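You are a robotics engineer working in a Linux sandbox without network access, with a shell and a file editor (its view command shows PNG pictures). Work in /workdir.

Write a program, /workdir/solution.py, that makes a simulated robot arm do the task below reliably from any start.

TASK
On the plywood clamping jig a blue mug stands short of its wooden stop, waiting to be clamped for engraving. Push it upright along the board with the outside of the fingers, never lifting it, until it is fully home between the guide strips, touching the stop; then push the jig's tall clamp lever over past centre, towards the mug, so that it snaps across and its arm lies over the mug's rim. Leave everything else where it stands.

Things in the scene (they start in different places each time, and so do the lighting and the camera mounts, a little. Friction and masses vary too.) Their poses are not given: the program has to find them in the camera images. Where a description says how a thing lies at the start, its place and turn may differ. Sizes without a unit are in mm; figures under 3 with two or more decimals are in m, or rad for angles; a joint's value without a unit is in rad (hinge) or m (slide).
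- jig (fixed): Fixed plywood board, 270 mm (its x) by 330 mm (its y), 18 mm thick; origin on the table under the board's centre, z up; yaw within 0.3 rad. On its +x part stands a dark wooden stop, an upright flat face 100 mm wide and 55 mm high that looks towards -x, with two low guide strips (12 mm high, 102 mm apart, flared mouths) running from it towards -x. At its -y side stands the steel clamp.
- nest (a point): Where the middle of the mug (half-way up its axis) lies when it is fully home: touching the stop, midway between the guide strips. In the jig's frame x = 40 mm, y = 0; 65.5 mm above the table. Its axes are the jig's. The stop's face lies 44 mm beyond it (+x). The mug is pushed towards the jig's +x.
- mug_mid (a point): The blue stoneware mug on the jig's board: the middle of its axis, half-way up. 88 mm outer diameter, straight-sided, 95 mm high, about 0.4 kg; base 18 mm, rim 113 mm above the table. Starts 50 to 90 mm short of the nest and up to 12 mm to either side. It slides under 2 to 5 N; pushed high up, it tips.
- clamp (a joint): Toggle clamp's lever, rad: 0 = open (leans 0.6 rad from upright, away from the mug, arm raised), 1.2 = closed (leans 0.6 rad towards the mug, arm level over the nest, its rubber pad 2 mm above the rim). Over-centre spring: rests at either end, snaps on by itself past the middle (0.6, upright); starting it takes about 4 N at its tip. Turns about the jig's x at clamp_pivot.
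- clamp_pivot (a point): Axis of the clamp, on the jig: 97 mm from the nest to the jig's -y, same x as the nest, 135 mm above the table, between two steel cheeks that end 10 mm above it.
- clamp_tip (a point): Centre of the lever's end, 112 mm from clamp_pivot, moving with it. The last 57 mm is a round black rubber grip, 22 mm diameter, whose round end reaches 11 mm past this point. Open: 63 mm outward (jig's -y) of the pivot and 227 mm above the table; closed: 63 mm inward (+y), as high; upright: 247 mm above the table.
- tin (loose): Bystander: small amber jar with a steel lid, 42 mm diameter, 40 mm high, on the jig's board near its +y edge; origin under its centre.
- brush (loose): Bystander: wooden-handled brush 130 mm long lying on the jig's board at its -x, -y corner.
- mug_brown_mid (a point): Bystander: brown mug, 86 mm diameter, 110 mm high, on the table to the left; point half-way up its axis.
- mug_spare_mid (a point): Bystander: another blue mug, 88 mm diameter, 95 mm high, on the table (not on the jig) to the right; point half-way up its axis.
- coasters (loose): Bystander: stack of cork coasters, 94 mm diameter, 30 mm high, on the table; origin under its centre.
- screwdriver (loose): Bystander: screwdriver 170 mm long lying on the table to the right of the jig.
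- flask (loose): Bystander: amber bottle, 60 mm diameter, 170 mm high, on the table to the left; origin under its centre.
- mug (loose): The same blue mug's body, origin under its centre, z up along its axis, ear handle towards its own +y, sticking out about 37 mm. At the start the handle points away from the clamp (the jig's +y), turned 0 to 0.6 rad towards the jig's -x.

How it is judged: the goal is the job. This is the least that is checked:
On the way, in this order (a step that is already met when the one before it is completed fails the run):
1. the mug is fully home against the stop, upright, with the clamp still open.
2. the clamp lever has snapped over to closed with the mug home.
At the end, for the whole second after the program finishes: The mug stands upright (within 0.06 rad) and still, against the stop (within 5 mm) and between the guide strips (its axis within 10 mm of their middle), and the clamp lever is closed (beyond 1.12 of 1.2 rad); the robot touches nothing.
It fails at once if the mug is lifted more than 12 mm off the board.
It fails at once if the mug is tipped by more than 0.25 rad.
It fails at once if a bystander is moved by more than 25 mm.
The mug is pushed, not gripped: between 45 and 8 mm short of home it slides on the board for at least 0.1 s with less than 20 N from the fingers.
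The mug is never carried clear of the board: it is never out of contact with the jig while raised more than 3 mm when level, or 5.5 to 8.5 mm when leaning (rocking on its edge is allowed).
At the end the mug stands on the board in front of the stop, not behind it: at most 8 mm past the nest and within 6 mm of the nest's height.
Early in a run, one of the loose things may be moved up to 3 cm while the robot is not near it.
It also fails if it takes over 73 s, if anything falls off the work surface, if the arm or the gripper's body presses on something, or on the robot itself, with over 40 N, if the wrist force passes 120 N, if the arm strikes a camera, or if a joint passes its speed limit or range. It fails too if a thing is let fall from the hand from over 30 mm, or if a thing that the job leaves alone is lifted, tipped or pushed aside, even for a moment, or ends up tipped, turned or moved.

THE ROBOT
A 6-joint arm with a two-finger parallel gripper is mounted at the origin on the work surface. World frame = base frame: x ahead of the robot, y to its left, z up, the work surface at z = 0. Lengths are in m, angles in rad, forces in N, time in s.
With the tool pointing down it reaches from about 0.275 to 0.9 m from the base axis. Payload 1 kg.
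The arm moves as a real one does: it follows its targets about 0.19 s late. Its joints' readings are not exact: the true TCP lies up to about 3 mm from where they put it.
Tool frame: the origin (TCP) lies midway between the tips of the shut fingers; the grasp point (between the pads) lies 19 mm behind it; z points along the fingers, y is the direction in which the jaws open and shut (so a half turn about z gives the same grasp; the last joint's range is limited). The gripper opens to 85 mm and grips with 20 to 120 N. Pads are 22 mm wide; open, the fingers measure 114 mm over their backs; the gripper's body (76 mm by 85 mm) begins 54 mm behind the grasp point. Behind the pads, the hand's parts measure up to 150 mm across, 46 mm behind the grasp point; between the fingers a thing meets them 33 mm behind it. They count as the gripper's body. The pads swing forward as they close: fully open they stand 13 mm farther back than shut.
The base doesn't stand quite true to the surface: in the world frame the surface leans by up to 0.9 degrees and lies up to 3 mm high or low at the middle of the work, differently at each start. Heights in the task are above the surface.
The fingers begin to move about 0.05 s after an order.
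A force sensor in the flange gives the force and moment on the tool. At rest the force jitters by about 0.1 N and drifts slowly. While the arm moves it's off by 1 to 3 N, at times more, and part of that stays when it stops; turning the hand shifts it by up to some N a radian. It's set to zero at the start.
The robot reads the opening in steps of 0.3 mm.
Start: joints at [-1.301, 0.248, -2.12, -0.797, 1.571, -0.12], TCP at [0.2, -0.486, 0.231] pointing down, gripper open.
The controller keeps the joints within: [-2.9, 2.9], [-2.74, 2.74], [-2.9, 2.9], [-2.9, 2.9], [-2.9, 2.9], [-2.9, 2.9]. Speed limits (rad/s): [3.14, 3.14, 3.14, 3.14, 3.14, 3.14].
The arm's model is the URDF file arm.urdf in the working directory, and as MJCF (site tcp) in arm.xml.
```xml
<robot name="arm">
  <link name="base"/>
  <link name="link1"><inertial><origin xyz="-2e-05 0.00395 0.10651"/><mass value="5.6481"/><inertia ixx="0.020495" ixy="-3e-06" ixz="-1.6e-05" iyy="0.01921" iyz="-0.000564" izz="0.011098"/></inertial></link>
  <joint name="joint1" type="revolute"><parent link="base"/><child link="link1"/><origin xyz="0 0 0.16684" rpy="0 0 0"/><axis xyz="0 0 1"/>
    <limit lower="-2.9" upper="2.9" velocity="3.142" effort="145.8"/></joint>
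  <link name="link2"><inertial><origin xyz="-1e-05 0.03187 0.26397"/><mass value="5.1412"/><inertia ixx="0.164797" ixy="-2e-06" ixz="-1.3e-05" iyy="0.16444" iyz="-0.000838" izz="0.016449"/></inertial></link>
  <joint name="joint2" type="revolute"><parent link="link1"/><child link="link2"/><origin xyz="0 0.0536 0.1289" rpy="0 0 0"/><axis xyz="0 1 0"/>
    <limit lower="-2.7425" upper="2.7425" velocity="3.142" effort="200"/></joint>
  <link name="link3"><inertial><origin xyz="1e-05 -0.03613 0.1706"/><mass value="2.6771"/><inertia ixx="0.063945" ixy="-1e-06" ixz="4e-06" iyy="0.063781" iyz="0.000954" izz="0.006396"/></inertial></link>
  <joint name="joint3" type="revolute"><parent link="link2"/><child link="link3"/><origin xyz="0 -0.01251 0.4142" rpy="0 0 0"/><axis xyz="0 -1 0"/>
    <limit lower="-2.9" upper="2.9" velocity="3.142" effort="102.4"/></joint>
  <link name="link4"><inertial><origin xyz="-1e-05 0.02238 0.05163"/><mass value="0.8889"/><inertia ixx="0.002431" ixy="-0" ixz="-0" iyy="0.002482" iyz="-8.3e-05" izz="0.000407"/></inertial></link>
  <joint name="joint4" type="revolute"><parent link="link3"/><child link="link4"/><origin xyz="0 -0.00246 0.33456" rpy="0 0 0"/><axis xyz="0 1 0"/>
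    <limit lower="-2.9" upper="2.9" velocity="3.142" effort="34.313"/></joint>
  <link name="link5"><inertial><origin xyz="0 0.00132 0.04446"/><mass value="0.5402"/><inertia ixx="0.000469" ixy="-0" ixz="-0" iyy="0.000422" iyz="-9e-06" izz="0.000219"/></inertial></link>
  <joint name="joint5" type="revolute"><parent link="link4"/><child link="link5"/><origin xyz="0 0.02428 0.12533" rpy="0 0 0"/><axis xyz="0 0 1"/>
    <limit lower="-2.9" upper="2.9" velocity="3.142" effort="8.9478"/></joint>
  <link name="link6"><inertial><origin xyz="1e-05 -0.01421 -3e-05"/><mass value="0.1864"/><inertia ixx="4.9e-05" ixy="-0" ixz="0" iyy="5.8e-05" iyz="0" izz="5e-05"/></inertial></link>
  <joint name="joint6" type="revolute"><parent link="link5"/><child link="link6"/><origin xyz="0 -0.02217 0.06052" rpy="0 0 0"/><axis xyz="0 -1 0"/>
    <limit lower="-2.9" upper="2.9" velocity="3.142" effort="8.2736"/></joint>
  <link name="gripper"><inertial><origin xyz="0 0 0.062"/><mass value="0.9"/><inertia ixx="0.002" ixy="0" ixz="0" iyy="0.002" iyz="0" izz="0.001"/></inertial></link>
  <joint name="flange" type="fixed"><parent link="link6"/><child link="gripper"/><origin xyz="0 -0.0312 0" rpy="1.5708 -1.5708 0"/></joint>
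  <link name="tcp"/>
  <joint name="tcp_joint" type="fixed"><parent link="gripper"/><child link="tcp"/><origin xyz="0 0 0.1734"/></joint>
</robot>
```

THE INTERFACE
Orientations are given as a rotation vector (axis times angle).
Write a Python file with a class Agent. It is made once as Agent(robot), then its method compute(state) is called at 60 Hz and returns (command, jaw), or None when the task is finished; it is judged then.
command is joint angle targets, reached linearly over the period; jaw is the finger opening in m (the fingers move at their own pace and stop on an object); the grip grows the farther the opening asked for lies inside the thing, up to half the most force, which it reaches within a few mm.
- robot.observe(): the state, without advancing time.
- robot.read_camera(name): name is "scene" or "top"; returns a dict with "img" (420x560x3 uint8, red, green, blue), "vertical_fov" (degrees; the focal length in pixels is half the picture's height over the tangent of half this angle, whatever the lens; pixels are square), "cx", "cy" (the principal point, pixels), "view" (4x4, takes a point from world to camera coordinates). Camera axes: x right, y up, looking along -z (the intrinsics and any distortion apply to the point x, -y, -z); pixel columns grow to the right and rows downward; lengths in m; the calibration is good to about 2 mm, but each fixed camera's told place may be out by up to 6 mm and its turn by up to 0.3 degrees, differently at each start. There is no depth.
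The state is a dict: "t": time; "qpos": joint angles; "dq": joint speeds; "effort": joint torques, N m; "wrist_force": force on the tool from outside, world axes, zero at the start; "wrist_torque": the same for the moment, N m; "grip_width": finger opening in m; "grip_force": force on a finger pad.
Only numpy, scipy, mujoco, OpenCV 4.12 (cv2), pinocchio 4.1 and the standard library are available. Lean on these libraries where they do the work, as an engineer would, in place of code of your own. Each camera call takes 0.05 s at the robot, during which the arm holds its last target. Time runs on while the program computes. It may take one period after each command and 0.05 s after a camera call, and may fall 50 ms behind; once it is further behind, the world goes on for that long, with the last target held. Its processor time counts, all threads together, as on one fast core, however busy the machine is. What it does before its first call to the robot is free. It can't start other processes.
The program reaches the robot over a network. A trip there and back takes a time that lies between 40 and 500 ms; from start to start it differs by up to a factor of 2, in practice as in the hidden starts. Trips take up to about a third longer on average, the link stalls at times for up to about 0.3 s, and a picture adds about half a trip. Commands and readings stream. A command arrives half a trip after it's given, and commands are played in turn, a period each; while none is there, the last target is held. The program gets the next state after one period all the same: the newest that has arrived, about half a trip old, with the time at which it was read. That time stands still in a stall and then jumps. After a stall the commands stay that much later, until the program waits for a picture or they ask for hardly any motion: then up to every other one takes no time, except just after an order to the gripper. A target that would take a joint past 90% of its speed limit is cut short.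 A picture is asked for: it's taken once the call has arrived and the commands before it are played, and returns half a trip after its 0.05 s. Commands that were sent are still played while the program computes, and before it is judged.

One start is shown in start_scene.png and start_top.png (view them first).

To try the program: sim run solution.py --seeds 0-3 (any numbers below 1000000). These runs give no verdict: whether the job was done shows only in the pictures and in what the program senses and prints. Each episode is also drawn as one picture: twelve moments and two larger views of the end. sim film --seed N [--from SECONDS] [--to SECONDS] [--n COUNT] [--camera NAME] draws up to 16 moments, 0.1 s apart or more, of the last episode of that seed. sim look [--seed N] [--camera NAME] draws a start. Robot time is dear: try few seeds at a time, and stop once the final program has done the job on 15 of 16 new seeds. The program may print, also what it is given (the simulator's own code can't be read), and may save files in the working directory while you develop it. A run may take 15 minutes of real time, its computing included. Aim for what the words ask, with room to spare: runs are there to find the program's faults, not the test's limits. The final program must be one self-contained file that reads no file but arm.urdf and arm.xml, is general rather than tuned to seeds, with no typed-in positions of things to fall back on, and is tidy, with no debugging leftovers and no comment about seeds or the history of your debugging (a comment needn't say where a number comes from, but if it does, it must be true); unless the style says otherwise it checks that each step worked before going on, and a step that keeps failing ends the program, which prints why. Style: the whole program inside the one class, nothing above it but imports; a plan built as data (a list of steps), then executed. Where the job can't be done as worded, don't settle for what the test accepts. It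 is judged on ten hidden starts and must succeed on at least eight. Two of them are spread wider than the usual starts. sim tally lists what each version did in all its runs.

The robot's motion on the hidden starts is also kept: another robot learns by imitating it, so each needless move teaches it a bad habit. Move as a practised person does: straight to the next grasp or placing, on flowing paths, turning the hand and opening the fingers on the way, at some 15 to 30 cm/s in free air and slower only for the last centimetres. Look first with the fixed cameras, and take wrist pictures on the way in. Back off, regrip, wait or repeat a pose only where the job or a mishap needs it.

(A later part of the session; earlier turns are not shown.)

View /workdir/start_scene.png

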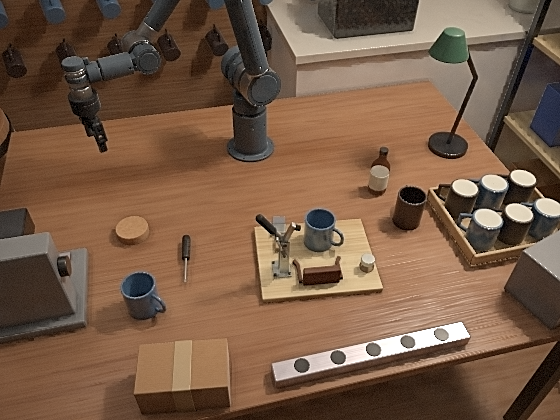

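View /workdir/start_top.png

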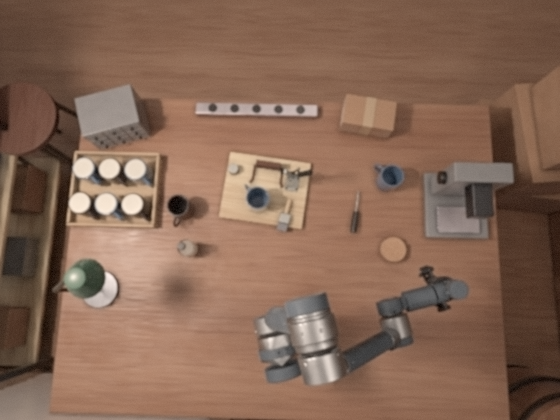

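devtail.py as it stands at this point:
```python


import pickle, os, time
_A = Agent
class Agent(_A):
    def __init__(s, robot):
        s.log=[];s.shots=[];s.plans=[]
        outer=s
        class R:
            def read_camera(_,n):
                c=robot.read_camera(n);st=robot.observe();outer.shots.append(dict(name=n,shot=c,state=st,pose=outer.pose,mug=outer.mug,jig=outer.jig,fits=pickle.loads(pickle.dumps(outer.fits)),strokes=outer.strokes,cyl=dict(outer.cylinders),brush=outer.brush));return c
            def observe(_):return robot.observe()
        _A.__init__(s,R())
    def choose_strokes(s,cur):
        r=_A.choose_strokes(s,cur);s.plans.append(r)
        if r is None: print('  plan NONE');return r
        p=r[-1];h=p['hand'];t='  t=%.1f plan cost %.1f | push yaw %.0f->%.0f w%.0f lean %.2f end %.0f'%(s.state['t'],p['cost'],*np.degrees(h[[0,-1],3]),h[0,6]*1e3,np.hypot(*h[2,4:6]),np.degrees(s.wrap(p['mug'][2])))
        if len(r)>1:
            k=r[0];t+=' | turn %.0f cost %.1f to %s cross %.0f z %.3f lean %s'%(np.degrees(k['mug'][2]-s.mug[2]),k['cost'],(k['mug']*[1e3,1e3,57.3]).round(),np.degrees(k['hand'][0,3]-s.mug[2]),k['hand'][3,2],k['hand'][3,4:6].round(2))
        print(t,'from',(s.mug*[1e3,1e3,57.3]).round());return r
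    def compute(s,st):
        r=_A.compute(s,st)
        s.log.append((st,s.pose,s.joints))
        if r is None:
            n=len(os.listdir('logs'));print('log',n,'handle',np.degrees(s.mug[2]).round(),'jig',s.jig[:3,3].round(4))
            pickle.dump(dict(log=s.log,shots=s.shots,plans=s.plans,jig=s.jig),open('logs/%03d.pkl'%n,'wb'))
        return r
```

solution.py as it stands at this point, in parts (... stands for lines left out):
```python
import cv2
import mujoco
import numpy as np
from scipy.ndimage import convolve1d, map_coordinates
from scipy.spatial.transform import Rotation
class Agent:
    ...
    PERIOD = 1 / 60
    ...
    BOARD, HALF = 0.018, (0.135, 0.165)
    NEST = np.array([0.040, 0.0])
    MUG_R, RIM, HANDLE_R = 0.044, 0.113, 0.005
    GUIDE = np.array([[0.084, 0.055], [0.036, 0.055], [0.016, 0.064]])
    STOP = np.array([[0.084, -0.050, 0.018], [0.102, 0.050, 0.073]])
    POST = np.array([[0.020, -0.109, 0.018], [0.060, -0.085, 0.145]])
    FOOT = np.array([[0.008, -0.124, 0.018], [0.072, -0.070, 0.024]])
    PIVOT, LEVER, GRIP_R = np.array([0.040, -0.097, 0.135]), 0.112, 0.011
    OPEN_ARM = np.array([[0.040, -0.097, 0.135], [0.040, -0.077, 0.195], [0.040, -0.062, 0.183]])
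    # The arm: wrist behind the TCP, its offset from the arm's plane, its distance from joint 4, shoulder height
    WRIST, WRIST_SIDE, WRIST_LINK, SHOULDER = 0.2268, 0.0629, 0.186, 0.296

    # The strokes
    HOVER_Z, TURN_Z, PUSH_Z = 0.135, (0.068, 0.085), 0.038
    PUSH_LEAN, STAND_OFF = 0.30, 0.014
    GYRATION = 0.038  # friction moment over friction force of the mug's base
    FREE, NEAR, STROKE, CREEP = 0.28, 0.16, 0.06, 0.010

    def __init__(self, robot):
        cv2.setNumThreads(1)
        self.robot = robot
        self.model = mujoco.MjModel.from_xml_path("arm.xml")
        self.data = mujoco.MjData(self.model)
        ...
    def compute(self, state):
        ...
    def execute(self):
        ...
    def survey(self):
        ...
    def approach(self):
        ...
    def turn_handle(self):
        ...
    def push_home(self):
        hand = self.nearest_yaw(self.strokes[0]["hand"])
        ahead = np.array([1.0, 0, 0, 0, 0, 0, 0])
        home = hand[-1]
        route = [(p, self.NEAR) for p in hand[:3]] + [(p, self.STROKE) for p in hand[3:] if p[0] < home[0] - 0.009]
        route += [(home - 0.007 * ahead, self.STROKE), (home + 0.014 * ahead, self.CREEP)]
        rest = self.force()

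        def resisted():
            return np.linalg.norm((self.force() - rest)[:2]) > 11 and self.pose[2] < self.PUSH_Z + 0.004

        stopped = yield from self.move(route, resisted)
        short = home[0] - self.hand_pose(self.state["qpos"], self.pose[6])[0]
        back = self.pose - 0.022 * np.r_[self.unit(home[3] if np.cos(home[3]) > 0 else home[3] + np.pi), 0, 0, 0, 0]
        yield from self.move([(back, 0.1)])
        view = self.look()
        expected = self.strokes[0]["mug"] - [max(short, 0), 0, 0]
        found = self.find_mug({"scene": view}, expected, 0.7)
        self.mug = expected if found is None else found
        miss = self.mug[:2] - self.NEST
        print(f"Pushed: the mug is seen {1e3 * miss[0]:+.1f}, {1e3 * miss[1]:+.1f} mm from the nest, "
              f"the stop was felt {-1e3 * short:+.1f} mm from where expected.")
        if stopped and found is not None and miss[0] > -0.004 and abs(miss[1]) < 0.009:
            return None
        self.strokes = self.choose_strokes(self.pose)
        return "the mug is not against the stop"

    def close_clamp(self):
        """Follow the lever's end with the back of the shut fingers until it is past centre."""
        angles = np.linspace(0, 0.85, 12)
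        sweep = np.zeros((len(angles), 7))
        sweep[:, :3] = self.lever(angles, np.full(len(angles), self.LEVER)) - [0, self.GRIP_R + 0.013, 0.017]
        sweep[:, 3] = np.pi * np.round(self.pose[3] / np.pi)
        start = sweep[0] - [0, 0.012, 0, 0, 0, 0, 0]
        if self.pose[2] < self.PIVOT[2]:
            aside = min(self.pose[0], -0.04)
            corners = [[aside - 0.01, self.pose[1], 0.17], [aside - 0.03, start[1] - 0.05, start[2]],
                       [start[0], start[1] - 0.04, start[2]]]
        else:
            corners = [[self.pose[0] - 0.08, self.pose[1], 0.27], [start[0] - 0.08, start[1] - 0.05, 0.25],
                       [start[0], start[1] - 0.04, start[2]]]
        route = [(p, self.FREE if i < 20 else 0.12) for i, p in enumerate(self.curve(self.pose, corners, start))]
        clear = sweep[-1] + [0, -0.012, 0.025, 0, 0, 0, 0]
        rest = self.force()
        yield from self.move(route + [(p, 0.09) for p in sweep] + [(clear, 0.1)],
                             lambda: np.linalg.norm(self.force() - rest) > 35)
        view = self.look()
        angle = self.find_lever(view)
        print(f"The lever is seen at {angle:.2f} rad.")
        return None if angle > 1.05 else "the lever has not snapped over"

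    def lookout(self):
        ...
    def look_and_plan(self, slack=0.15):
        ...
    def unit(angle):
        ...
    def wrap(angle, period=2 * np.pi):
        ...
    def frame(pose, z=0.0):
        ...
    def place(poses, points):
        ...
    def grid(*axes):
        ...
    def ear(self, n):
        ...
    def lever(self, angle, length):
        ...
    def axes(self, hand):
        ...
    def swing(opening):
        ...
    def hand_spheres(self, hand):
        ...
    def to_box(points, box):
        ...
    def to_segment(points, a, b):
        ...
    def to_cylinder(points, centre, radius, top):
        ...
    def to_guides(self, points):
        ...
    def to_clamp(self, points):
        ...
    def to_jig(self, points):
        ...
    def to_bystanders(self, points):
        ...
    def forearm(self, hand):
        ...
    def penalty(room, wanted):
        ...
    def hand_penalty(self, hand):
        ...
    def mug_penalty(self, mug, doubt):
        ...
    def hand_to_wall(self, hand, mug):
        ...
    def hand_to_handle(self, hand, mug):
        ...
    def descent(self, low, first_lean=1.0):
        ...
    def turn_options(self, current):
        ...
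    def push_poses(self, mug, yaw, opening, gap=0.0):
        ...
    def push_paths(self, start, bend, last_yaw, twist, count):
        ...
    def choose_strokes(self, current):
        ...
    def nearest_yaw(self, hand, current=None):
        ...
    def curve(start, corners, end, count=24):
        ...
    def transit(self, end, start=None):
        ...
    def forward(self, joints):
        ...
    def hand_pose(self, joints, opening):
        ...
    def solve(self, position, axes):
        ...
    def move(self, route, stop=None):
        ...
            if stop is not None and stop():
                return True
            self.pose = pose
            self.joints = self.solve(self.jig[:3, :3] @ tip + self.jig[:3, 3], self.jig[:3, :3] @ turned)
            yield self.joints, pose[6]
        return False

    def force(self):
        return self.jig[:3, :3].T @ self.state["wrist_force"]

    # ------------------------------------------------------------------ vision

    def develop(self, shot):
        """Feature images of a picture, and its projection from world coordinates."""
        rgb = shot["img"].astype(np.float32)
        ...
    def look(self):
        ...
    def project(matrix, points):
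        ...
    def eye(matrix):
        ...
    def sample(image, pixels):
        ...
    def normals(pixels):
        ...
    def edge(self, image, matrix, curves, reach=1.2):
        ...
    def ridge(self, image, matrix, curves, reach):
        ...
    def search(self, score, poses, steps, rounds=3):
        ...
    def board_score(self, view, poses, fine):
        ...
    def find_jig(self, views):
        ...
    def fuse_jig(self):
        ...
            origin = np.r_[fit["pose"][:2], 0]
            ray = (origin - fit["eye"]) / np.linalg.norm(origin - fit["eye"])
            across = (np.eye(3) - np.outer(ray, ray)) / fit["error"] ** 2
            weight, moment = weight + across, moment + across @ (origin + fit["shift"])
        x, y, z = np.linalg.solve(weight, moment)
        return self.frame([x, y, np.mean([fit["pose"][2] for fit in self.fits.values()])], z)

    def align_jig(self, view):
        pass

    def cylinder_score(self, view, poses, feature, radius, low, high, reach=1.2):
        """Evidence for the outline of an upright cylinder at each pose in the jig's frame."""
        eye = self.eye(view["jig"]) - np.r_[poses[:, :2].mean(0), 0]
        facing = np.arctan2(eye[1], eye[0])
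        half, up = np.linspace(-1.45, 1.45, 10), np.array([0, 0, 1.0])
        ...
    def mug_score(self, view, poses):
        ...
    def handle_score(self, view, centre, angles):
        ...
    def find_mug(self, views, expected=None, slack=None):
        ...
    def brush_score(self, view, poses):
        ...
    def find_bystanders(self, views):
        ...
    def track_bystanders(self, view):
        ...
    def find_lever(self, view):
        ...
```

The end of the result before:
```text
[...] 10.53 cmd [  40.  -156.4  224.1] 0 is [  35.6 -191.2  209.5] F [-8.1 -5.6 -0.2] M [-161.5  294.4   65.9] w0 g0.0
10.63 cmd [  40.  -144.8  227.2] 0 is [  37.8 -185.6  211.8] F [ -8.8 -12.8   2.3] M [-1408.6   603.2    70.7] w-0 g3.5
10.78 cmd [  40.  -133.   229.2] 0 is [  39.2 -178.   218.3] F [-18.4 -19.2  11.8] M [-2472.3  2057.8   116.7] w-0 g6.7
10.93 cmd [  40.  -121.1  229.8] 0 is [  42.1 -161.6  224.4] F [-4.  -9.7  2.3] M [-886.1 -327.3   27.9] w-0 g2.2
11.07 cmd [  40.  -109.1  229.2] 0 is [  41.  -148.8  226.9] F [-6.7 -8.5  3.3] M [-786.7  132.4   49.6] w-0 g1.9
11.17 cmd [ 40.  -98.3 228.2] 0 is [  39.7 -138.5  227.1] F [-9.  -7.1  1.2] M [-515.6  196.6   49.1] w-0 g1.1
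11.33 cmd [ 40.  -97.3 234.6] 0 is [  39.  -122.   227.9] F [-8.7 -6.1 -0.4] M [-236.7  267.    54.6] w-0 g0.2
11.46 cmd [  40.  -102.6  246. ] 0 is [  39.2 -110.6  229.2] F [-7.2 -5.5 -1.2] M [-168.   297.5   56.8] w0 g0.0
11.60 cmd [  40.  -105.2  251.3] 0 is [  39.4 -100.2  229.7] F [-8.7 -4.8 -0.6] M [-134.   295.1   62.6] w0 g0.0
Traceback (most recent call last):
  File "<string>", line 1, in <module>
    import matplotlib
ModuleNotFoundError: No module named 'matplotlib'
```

```bash
cd /workdir; python - <<'E'
s=open('solution.py').read()
# hand-eye correction
s=s.replace('''    def align_jig(self, view):
        pass
''','''    def hand_outline(self, matrix, hand):
        """Pixels on the outline of the fingers and the gripper's body, and the outward normals there."""
        centres, radii = self.hand_spheres(hand)
        parts = np.arange(36).reshape(9, 4)
        limbs = [parts[np.ix_(rows, side)].ravel() for side in ([0, 2], [1, 3])
                 for rows in ([0, 1, 2], [2, 4], [4, 6, 7], [3, 5], [7, 8], [5, 8])]
        tool = self.axes(hand)
        ball = Rotation.create_group("O").apply([0.23, 0.56, 0.8])
        solids = [(centres[limb, None] + radii[limb, None, None] * ball).reshape(-1, 3) for limb in limbs]
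        ring = 0.0375 * self.unit(np.linspace(0, 2 * np.pi, 24))
        solids.append(hand[:3] + np.r_[ring - [0, 0, 0.125], ring - [0, 0, 0.170]] @ tool.T)
        zoom, corner = 4, self.project(matrix, centres).min(0) - 30
        mask = np.zeros((120 * 2 * zoom,) * 2, np.uint8)
        for solid in solids:
            cv2.fillConvexPoly(mask, cv2.convexHull(np.int32(np.round(zoom * (self.project(matrix, solid) - corner)))), 1)
        contour = max(cv2.findContours(mask, cv2.RETR_EXTERNAL, cv2.CHAIN_APPROX_NONE)[0], key=len)[::6, 0] / zoom + corner
        keep = contour[:, 1] > self.project(matrix, hand[:3] - 0.15 * tool[:, 2])[1]
        return contour[keep], self.normals(contour)[keep]

    def align_jig(self, view):
        """See the hand beside the jig, which takes the scene camera's and the arm's errors out of the jig's place."""
        hand = self.hand_pose(self.state["qpos"], self.state["grip_width"])
        matrix = view["world"] @ self.jig
        pixels, normals = self.hand_outline(matrix, hand)

        def score(shifts):
            inner, outer = (self.sample(view["dark"], pixels + shifts[:, None, :2] + k * normals) for k in (-1.3, 1.3))
            return np.tanh((inner - outer) / 0.7).mean(1)

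        shift, quality = self.search(score, self.grid(*2 * [np.arange(-7.0, 7.1)], [0.0]), (0.5, 0.5, 0), 2)
        if quality > 0.3:
            middle = hand[:3] + [0, 0, 0.06]
            slope = (self.project(matrix, middle + 0.001 * np.eye(3)) - self.project(matrix, middle)).T / 0.001
            self.fits["scene"].update(shift=-self.jig[:3, :3] @ np.linalg.pinv(slope) @ shift[:2], error=0.0015)
            before, self.jig = self.jig, self.fuse_jig()
            self.pose = np.r_[(np.linalg.inv(self.jig) @ before @ np.r_[self.pose[:3], 1])[:3], self.pose[3:]]
        return shift, quality
''')
a=s.index("        rest = self.force()\n\n        def resisted");b=s.index("        stopped = yield")
s=s[:a]+'''        history = []

        def resisted():
            """A quick rise of the force on the fingertips; the slow drift as the hand turns is left out."""
            history.append(self.tip_force())
            rise = np.linalg.norm(history[-1] - np.median(history[-75:], 0))
            return self.pose[2] < self.PUSH_Z + 0.001 and rise > (4 if self.pose[0] > home[0] - 0.008 else 12)

'''+s[b:]
s=s.replace('''    def force(self):
        return self.jig[:3, :3].T @ self.state["wrist_force"]
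''','''    def tip_force(self):
        """The sideways force on the fingertips, from the wrist's moment, which is the steadier reading."""
        return np.cross(self.state["wrist_torque"], self.forward(self.state["qpos"])[1][:, 2]) / self.model.site_pos[0, 2]
''')
s=s.replace("STROKE, CREEP = 0.28, 0.16, 0.06, 0.010","STROKE, CREEP = 0.28, 0.16, 0.06, 0.009")
s=s.replace('''        rest = self.force()
        yield from self.move(route + [(p, 0.09) for p in sweep] + [(clear, 0.1)],
                             lambda: np.linalg.norm(self.force() - rest) > 35)''','''        rest = self.tip_force()
        yield from self.move(route + [(p, 0.09) for p in sweep] + [(clear, 0.1)],
                             lambda: np.linalg.norm(self.tip_force() - rest) > 30)''')
s=s.replace("- [0, self.GRIP_R + 0.013, 0.017]","- [0, self.GRIP_R + 0.013, 0.014]")
s=s.replace("start = sweep[0] - [0, 0.012, 0, 0, 0, 0, 0]","start = sweep[0] - [0, 0.020, 0.012, 0, 0, 0, 0]")
s=s.replace("start[1] - 0.05, start[2]],","start[1] - 0.04, start[2]],").replace("[start[0], start[1] - 0.04, start[2]]]","[start[0], start[1] - 0.03, start[2] - 0.015]]")
open('solution.py','w').write(s)
E
cat > hv.py <<'E'
import pickle,sys,numpy as np,cv2
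from solution import Agent
np.set_printoptions(precision=2,suppress=True,linewidth=200)
A=Agent(None);T=[]
for n in sys.argv[1:]:
  L=pickle.load(open('logs/%03d.pkl'%int(n),'rb'))
  for k,S in enumerate(L['shots']):
    if S['pose'] is None or abs(S['pose'][2]-.14)>.02: continue
    A.jig=S['jig'];A.fits=S['fits'];A.pose=S['pose'];A.state=S['state'];v=A.develop(S['shot']);v['jig']=v['world']@A.frame(A.fits['scene']['pose'])
    h=A.hand_pose(A.state['qpos'],A.state['grip_width']);M=v['world']@A.jig;px,nn=A.hand_outline(M,h);j0=A.jig
    sh,q=A.align_jig(v);print(n,k,sh,'%.2f'%q,'jig moves',(A.jig-j0)[:3,3]*1e3,'z',A.jig[2,3]*1e3)
    u,w=A.project(M,h[:3]+[0,0,.02]).astype(int);H=60;K=4
    im=cv2.resize(S['shot']['img'][w-H:w+H,u-H:u+H,::-1],None,fx=K,fy=K,interpolation=cv2.INTER_CUBIC);im=(255*(im/255)**.7).astype(np.uint8)
    def dr(P,c):
        for p in (P-[u-H,w-H]+.5)*K-.5: cv2.circle(im,tuple((p*8).astype(int)),5,c,-1,cv2.LINE_AA,3)
    dr(px+sh[:2],(0,255,0))
    m=A.find_mug({'scene':v},S['mug'],.7)
    if m is not None: dr(A.project(v['jig'],A.place(m,np.r_[A.ear(7),A.unit(np.linspace(0,6.28,16))*.044+[0,0,.113]])),(0,255,255))
    cv2.putText(im,f'{n}/{k}',(2,14),0,.5,(255,255,255));T.append(im)
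while len(T)%4:T.append(T[0]*0)
cv2.imwrite('hv.png',np.vstack([np.hstack(T[i:i+4]) for i in range(0,len(T),4)]))
E
python hv.py 0; cat solution.py devtail.py > dev.py; sim run dev.py --seeds 3-7; python hv.py 0 1 2 3 4 5
```

View /workdir/hv.png

```text
0 2 [-3.5  -2.75  0.  ] 0.60 jig moves [ 7.71  8.5  -1.36] z -0.8491939355899525
seed 3: ran (23.01 s, 0.24 s of it while the program computed)
  peaks (forces smoothed over 0.04 s; joint_speed as a share of its limit): {'wrist_N': 41.45, 'joint_speed': 0.51}
  printed:
      t=0.0 plan cost 2.3 | push yaw 0->0 w40 lean 0.30 end -120 | turn -108 cost 2.2 to [ -84.   21. -120.] cross 0 z 0.068 lean [0. 0.] from [-54.  35. -12.]
      t=3.7 plan cost 2.2 | push yaw 0->0 w40 lean 0.30 end -120 | turn -108 cost 2.1 to [ -84.   21. -120.] cross 0 z 0.068 lean [0. 0.] from [-54.  35. -12.]
    The mug is at -54, 35 mm, its handle at -12 deg.
      t=9.6 plan cost 0.5 | push yaw -8->-8 w40 lean 0.30 end -110 from [ -82.   34. -110.]
    The mug is at -82, 34 mm, its handle at -110 deg.
    Pushed: the mug is seen -2.0, +3.0 mm from the nest, the stop was felt +1.8 mm from where expected.
    The lever is seen at 0.67 rad.
    close the clamp: the lever has not snapped over
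    The lever is seen at 1.17 rad.
    The mug is home and the clamp is closed.
    log 4 handle -104.0 jig [5.768e-01 4.500e-02 2.000e-04]
seed 4: ran (12.82 s, 0.17 s of it while the program computed)
  peaks (forces smoothed over 0.04 s; joint_speed as a share of its limit): {'wrist_N': 37.93, 'joint_speed': 0.36}
  printed:
      t=0.0 plan cost 0.2 | push yaw 8->8 w40 lean 0.30 end 130 from [-24.   1. 130.]
      t=3.8 plan cost 0.1 | push yaw 8->8 w40 lean 0.30 end 130 from [-25.   0. 130.]
    The mug is at -25, 0 mm, its handle at 130 deg.
    Pushed: the mug is seen -2.6, +6.0 mm from the nest, the stop was felt -5.1 mm from where expected.
    The lever is seen at 1.20 rad.
    The mug is home and the clamp is closed.
    log 1 handle 130.0 jig [ 0.6548 -0.0188 -0.0031]
seed 5: ran (21.76 s, 0.25 s of it while the program computed)
  peaks (forces smoothed over 0.04 s; joint_speed as a share of its limit): {'wrist_N': 31.21, 'joint_speed': 0.51}
  printed:
      t=0.0 plan cost 0.9 | push yaw -40->8 w56 lean 0.30 end 82 from [-56.  35.  34.]
      t=3.9 plan cost 0.9 | push yaw -40->8 w56 lean 0.30 end 82 from [-56.  35.  34.]
    The mug is at -56, 35 mm, its handle at 34 deg.
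    Pushed: the mug is seen -7.0, +8.5 mm from the nest, the stop was felt -23.5 mm from where expected.
      t=7.5 plan cost 9.9 | push yaw -12->-24 w56 lean 0.30 end 156 | turn 72 cost 8.3 to [ 15.  -8. 168.] cross 0 z 0.068 lean [0. 0.] from [33.  9. 96.]
    push the mug home: the mug is not against the stop
      t=9.9 plan cost 9.0 | push yaw -12->-24 w56 lean 0.30 end 154 | turn 72 cost 8.0 to [ 13.  -7. 166.] cross 0 z 0.068 lean [0. 0.] from [32.  9. 94.]
    The mug is at 32, 9 mm, its handle at 94 deg.
      t=13.7 plan cost 0.3 | push yaw -8->-8 w56 lean 0.30 end 166 from [ 15.  -3. 166.]
    The mug is at 15, -3 mm, its handle at 166 deg.
    Pushed: the mug is seen -1.8, -5.5 mm from the nest, the stop was felt -2.3 mm from where expected.
    The lever is seen at 1.20 rad.
    The mug is home and the clamp is closed.
    log 3 handle -160.0 jig [ 0.6517  0.0262 -0.0019]
seed 6: ran (19.69 s, 0.3 s of it while the program computed)
  peaks (forces smoothed over 0.04 s; joint_speed as a share of its limit): {'wrist_N': 23.95, 'joint_speed': 0.55}
  printed:
      t=0.0 plan cost 2.3 | push yaw -36->0 w40 lean 0.30 end 82 | turn 60 cost 2.0 to [-69.  49.  46.] cross 0 z 0.068 lean [0. 0.] from [-63.  30. -14.]
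      t=3.9 plan cost 2.3 | push yaw -24->0 w40 lean 0.30 end 82 | turn 72 cost 2.0 to [-73.  51.  58.] cross 0 z 0.068 lean [0. 0.] from [-63.  29. -14.]
    The mug is at -63, 29 mm, its handle at -14 deg.
      t=8.6 plan cost 0.3 | push yaw -32->-8 w40 lean 0.30 end 88 from [-62.  56.  64.]
    The mug is at -62, 56 mm, its handle at 64 deg.
    Pushed: the mug is seen -3.0, -0.5 mm from the nest, the stop was felt +4.6 mm from where expected.
    The lever is seen at 1.20 rad.
    The mug is home and the clamp is closed.
    log 2 handle 82.0 jig [0.4561 0.1055 0.0006]
seed 7: ran (23.83 s, 0.26 s of it while the program computed)
  peaks (forces smoothed over 0.04 s; joint_speed as a share of its limit): {'wrist_N': 25.03, 'joint_speed': 0.55}
  printed:
      t=0.0 plan cost 0.4 | push yaw 0->0 w56 lean 0.30 end 176 from [-61.  37. 176.]
      t=4.3 plan cost 0.3 | push yaw 0->0 w56 lean 0.30 end 176 from [-61.  37. 176.]
    The mug is at -61, 37 mm, its handle at 176 deg.
    Pushed: the mug is seen -4.5, +7.5 mm from the nest, the stop was felt -22.0 mm from where expected.
      t=8.2 plan cost 7.0 | push yaw 16->16 w56 lean 0.30 end -160 | turn 24 cost 6.5 to [ 37.  -1. 200.] cross 0 z 0.068 lean [0. 0.] from [ 36.   8. 176.]
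    push the mug home: the mug is not against the stop
      t=9.8 plan cost 7.6 | push yaw 16->16 w56 lean 0.30 end -160 | turn 24 cost 7.2 to [ 36.  -0. 200.] cross 0 z 0.068 lean [0. 0.] from [ 35.   8. 176.]
    The mug is at 35, 8 mm, its handle at 176 deg.
      t=12.5 plan cost 21.5 | push yaw -24->-24 w40 lean 0.30 end -148 | turn 12 cost 5.2 to [ 37.   3. 212.] cross 0 z 0.068 lean [0. 0.] from [ 35.   7. 200.]
    The mug is at 35, 7 mm, its handle at 200 deg.
    turn the handle out of the way: the handle is still in the way
      t=15.4 plan cost 16.6 | push yaw -24->-24 w56 lean 0.30 end -148 from [ 38.   3. 212.]
    The mug is at 38, 3 mm, its handle at 212 deg.
    Pushed: the mug is seen -2.0, +2.0 mm from the nest, the stop was felt +0.4 mm from where expected.
    The lever is seen at 1.17 rad.
    The mug is home and the clamp is closed.
    log 5 handle 212.0 jig [0.5851 0.1484 0.0009]
seed 3 drawn, picture: /workdir/pics/film_14_3.png
seed 4 drawn, picture: /workdir/pics/film_14_4.png
seed 5 drawn, picture: /workdir/pics/film_14_5.png
seed 6 drawn, picture: /workdir/pics/film_14_6.png
seed 7 drawn, picture: /workdir/pics/film_14_7.png
5 run
0 2 [-3.5  -2.75  0.  ] 0.60 jig moves [ 7.71  8.5  -1.36] z -0.8491939355899525
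1 2 [-5.   -4.25  0.  ] 0.53 jig moves [14.28  9.06 -2.83] z -3.076865131833344
2 2 [-5.25 -1.    0.  ] 0.67 jig moves [ 5.57 12.85 -0.63] z -0.5255951604552194
2 3 [-1.   0.5  0. ] 0.66 jig moves [ -6.9  -10.29   1.13] z 0.608341892708578
3 2 [-5.25 -1.5   0.  ] 0.60 jig moves [ 7.77  9.55 -1.23] z -1.479244459329403
3 4 [-0.75 -2.    0.  ] 0.65 jig moves [ -1.83 -11.14  -0.22] z -1.6946060821949311
3 5 [ 0.25 -2.25  0.  ] 0.57 jig moves [ 0.1  -2.47 -0.16] z -1.8579346506876546
4 2 [-4.5   0.25  0.  ] 0.59 jig moves [ 3.86 11.52 -0.25] z -0.6242463843462904
4 3 [-1.5  1.5  0. ] 0.53 jig moves [-5.09 -6.4   0.81] z 0.19069861524587955
5 2 [-2.5 -3.5  0. ] 0.43 jig moves [ 6.29  5.96 -1.05] z 0.12233614527834406
5 4 [-1.  -1.5  0. ] 0.54 jig moves [-6.44 -1.89  1.38] z 1.5050714235127955
5 5 [ 2.25 -4.    0.  ] 0.43 jig moves [ 3.55 -9.59 -1.54] z -0.037797691861754294
5 6 [ 0.  -2.5  0. ] 0.42 jig moves [-1.92  6.44  0.93] z 0.8891883898692204
```

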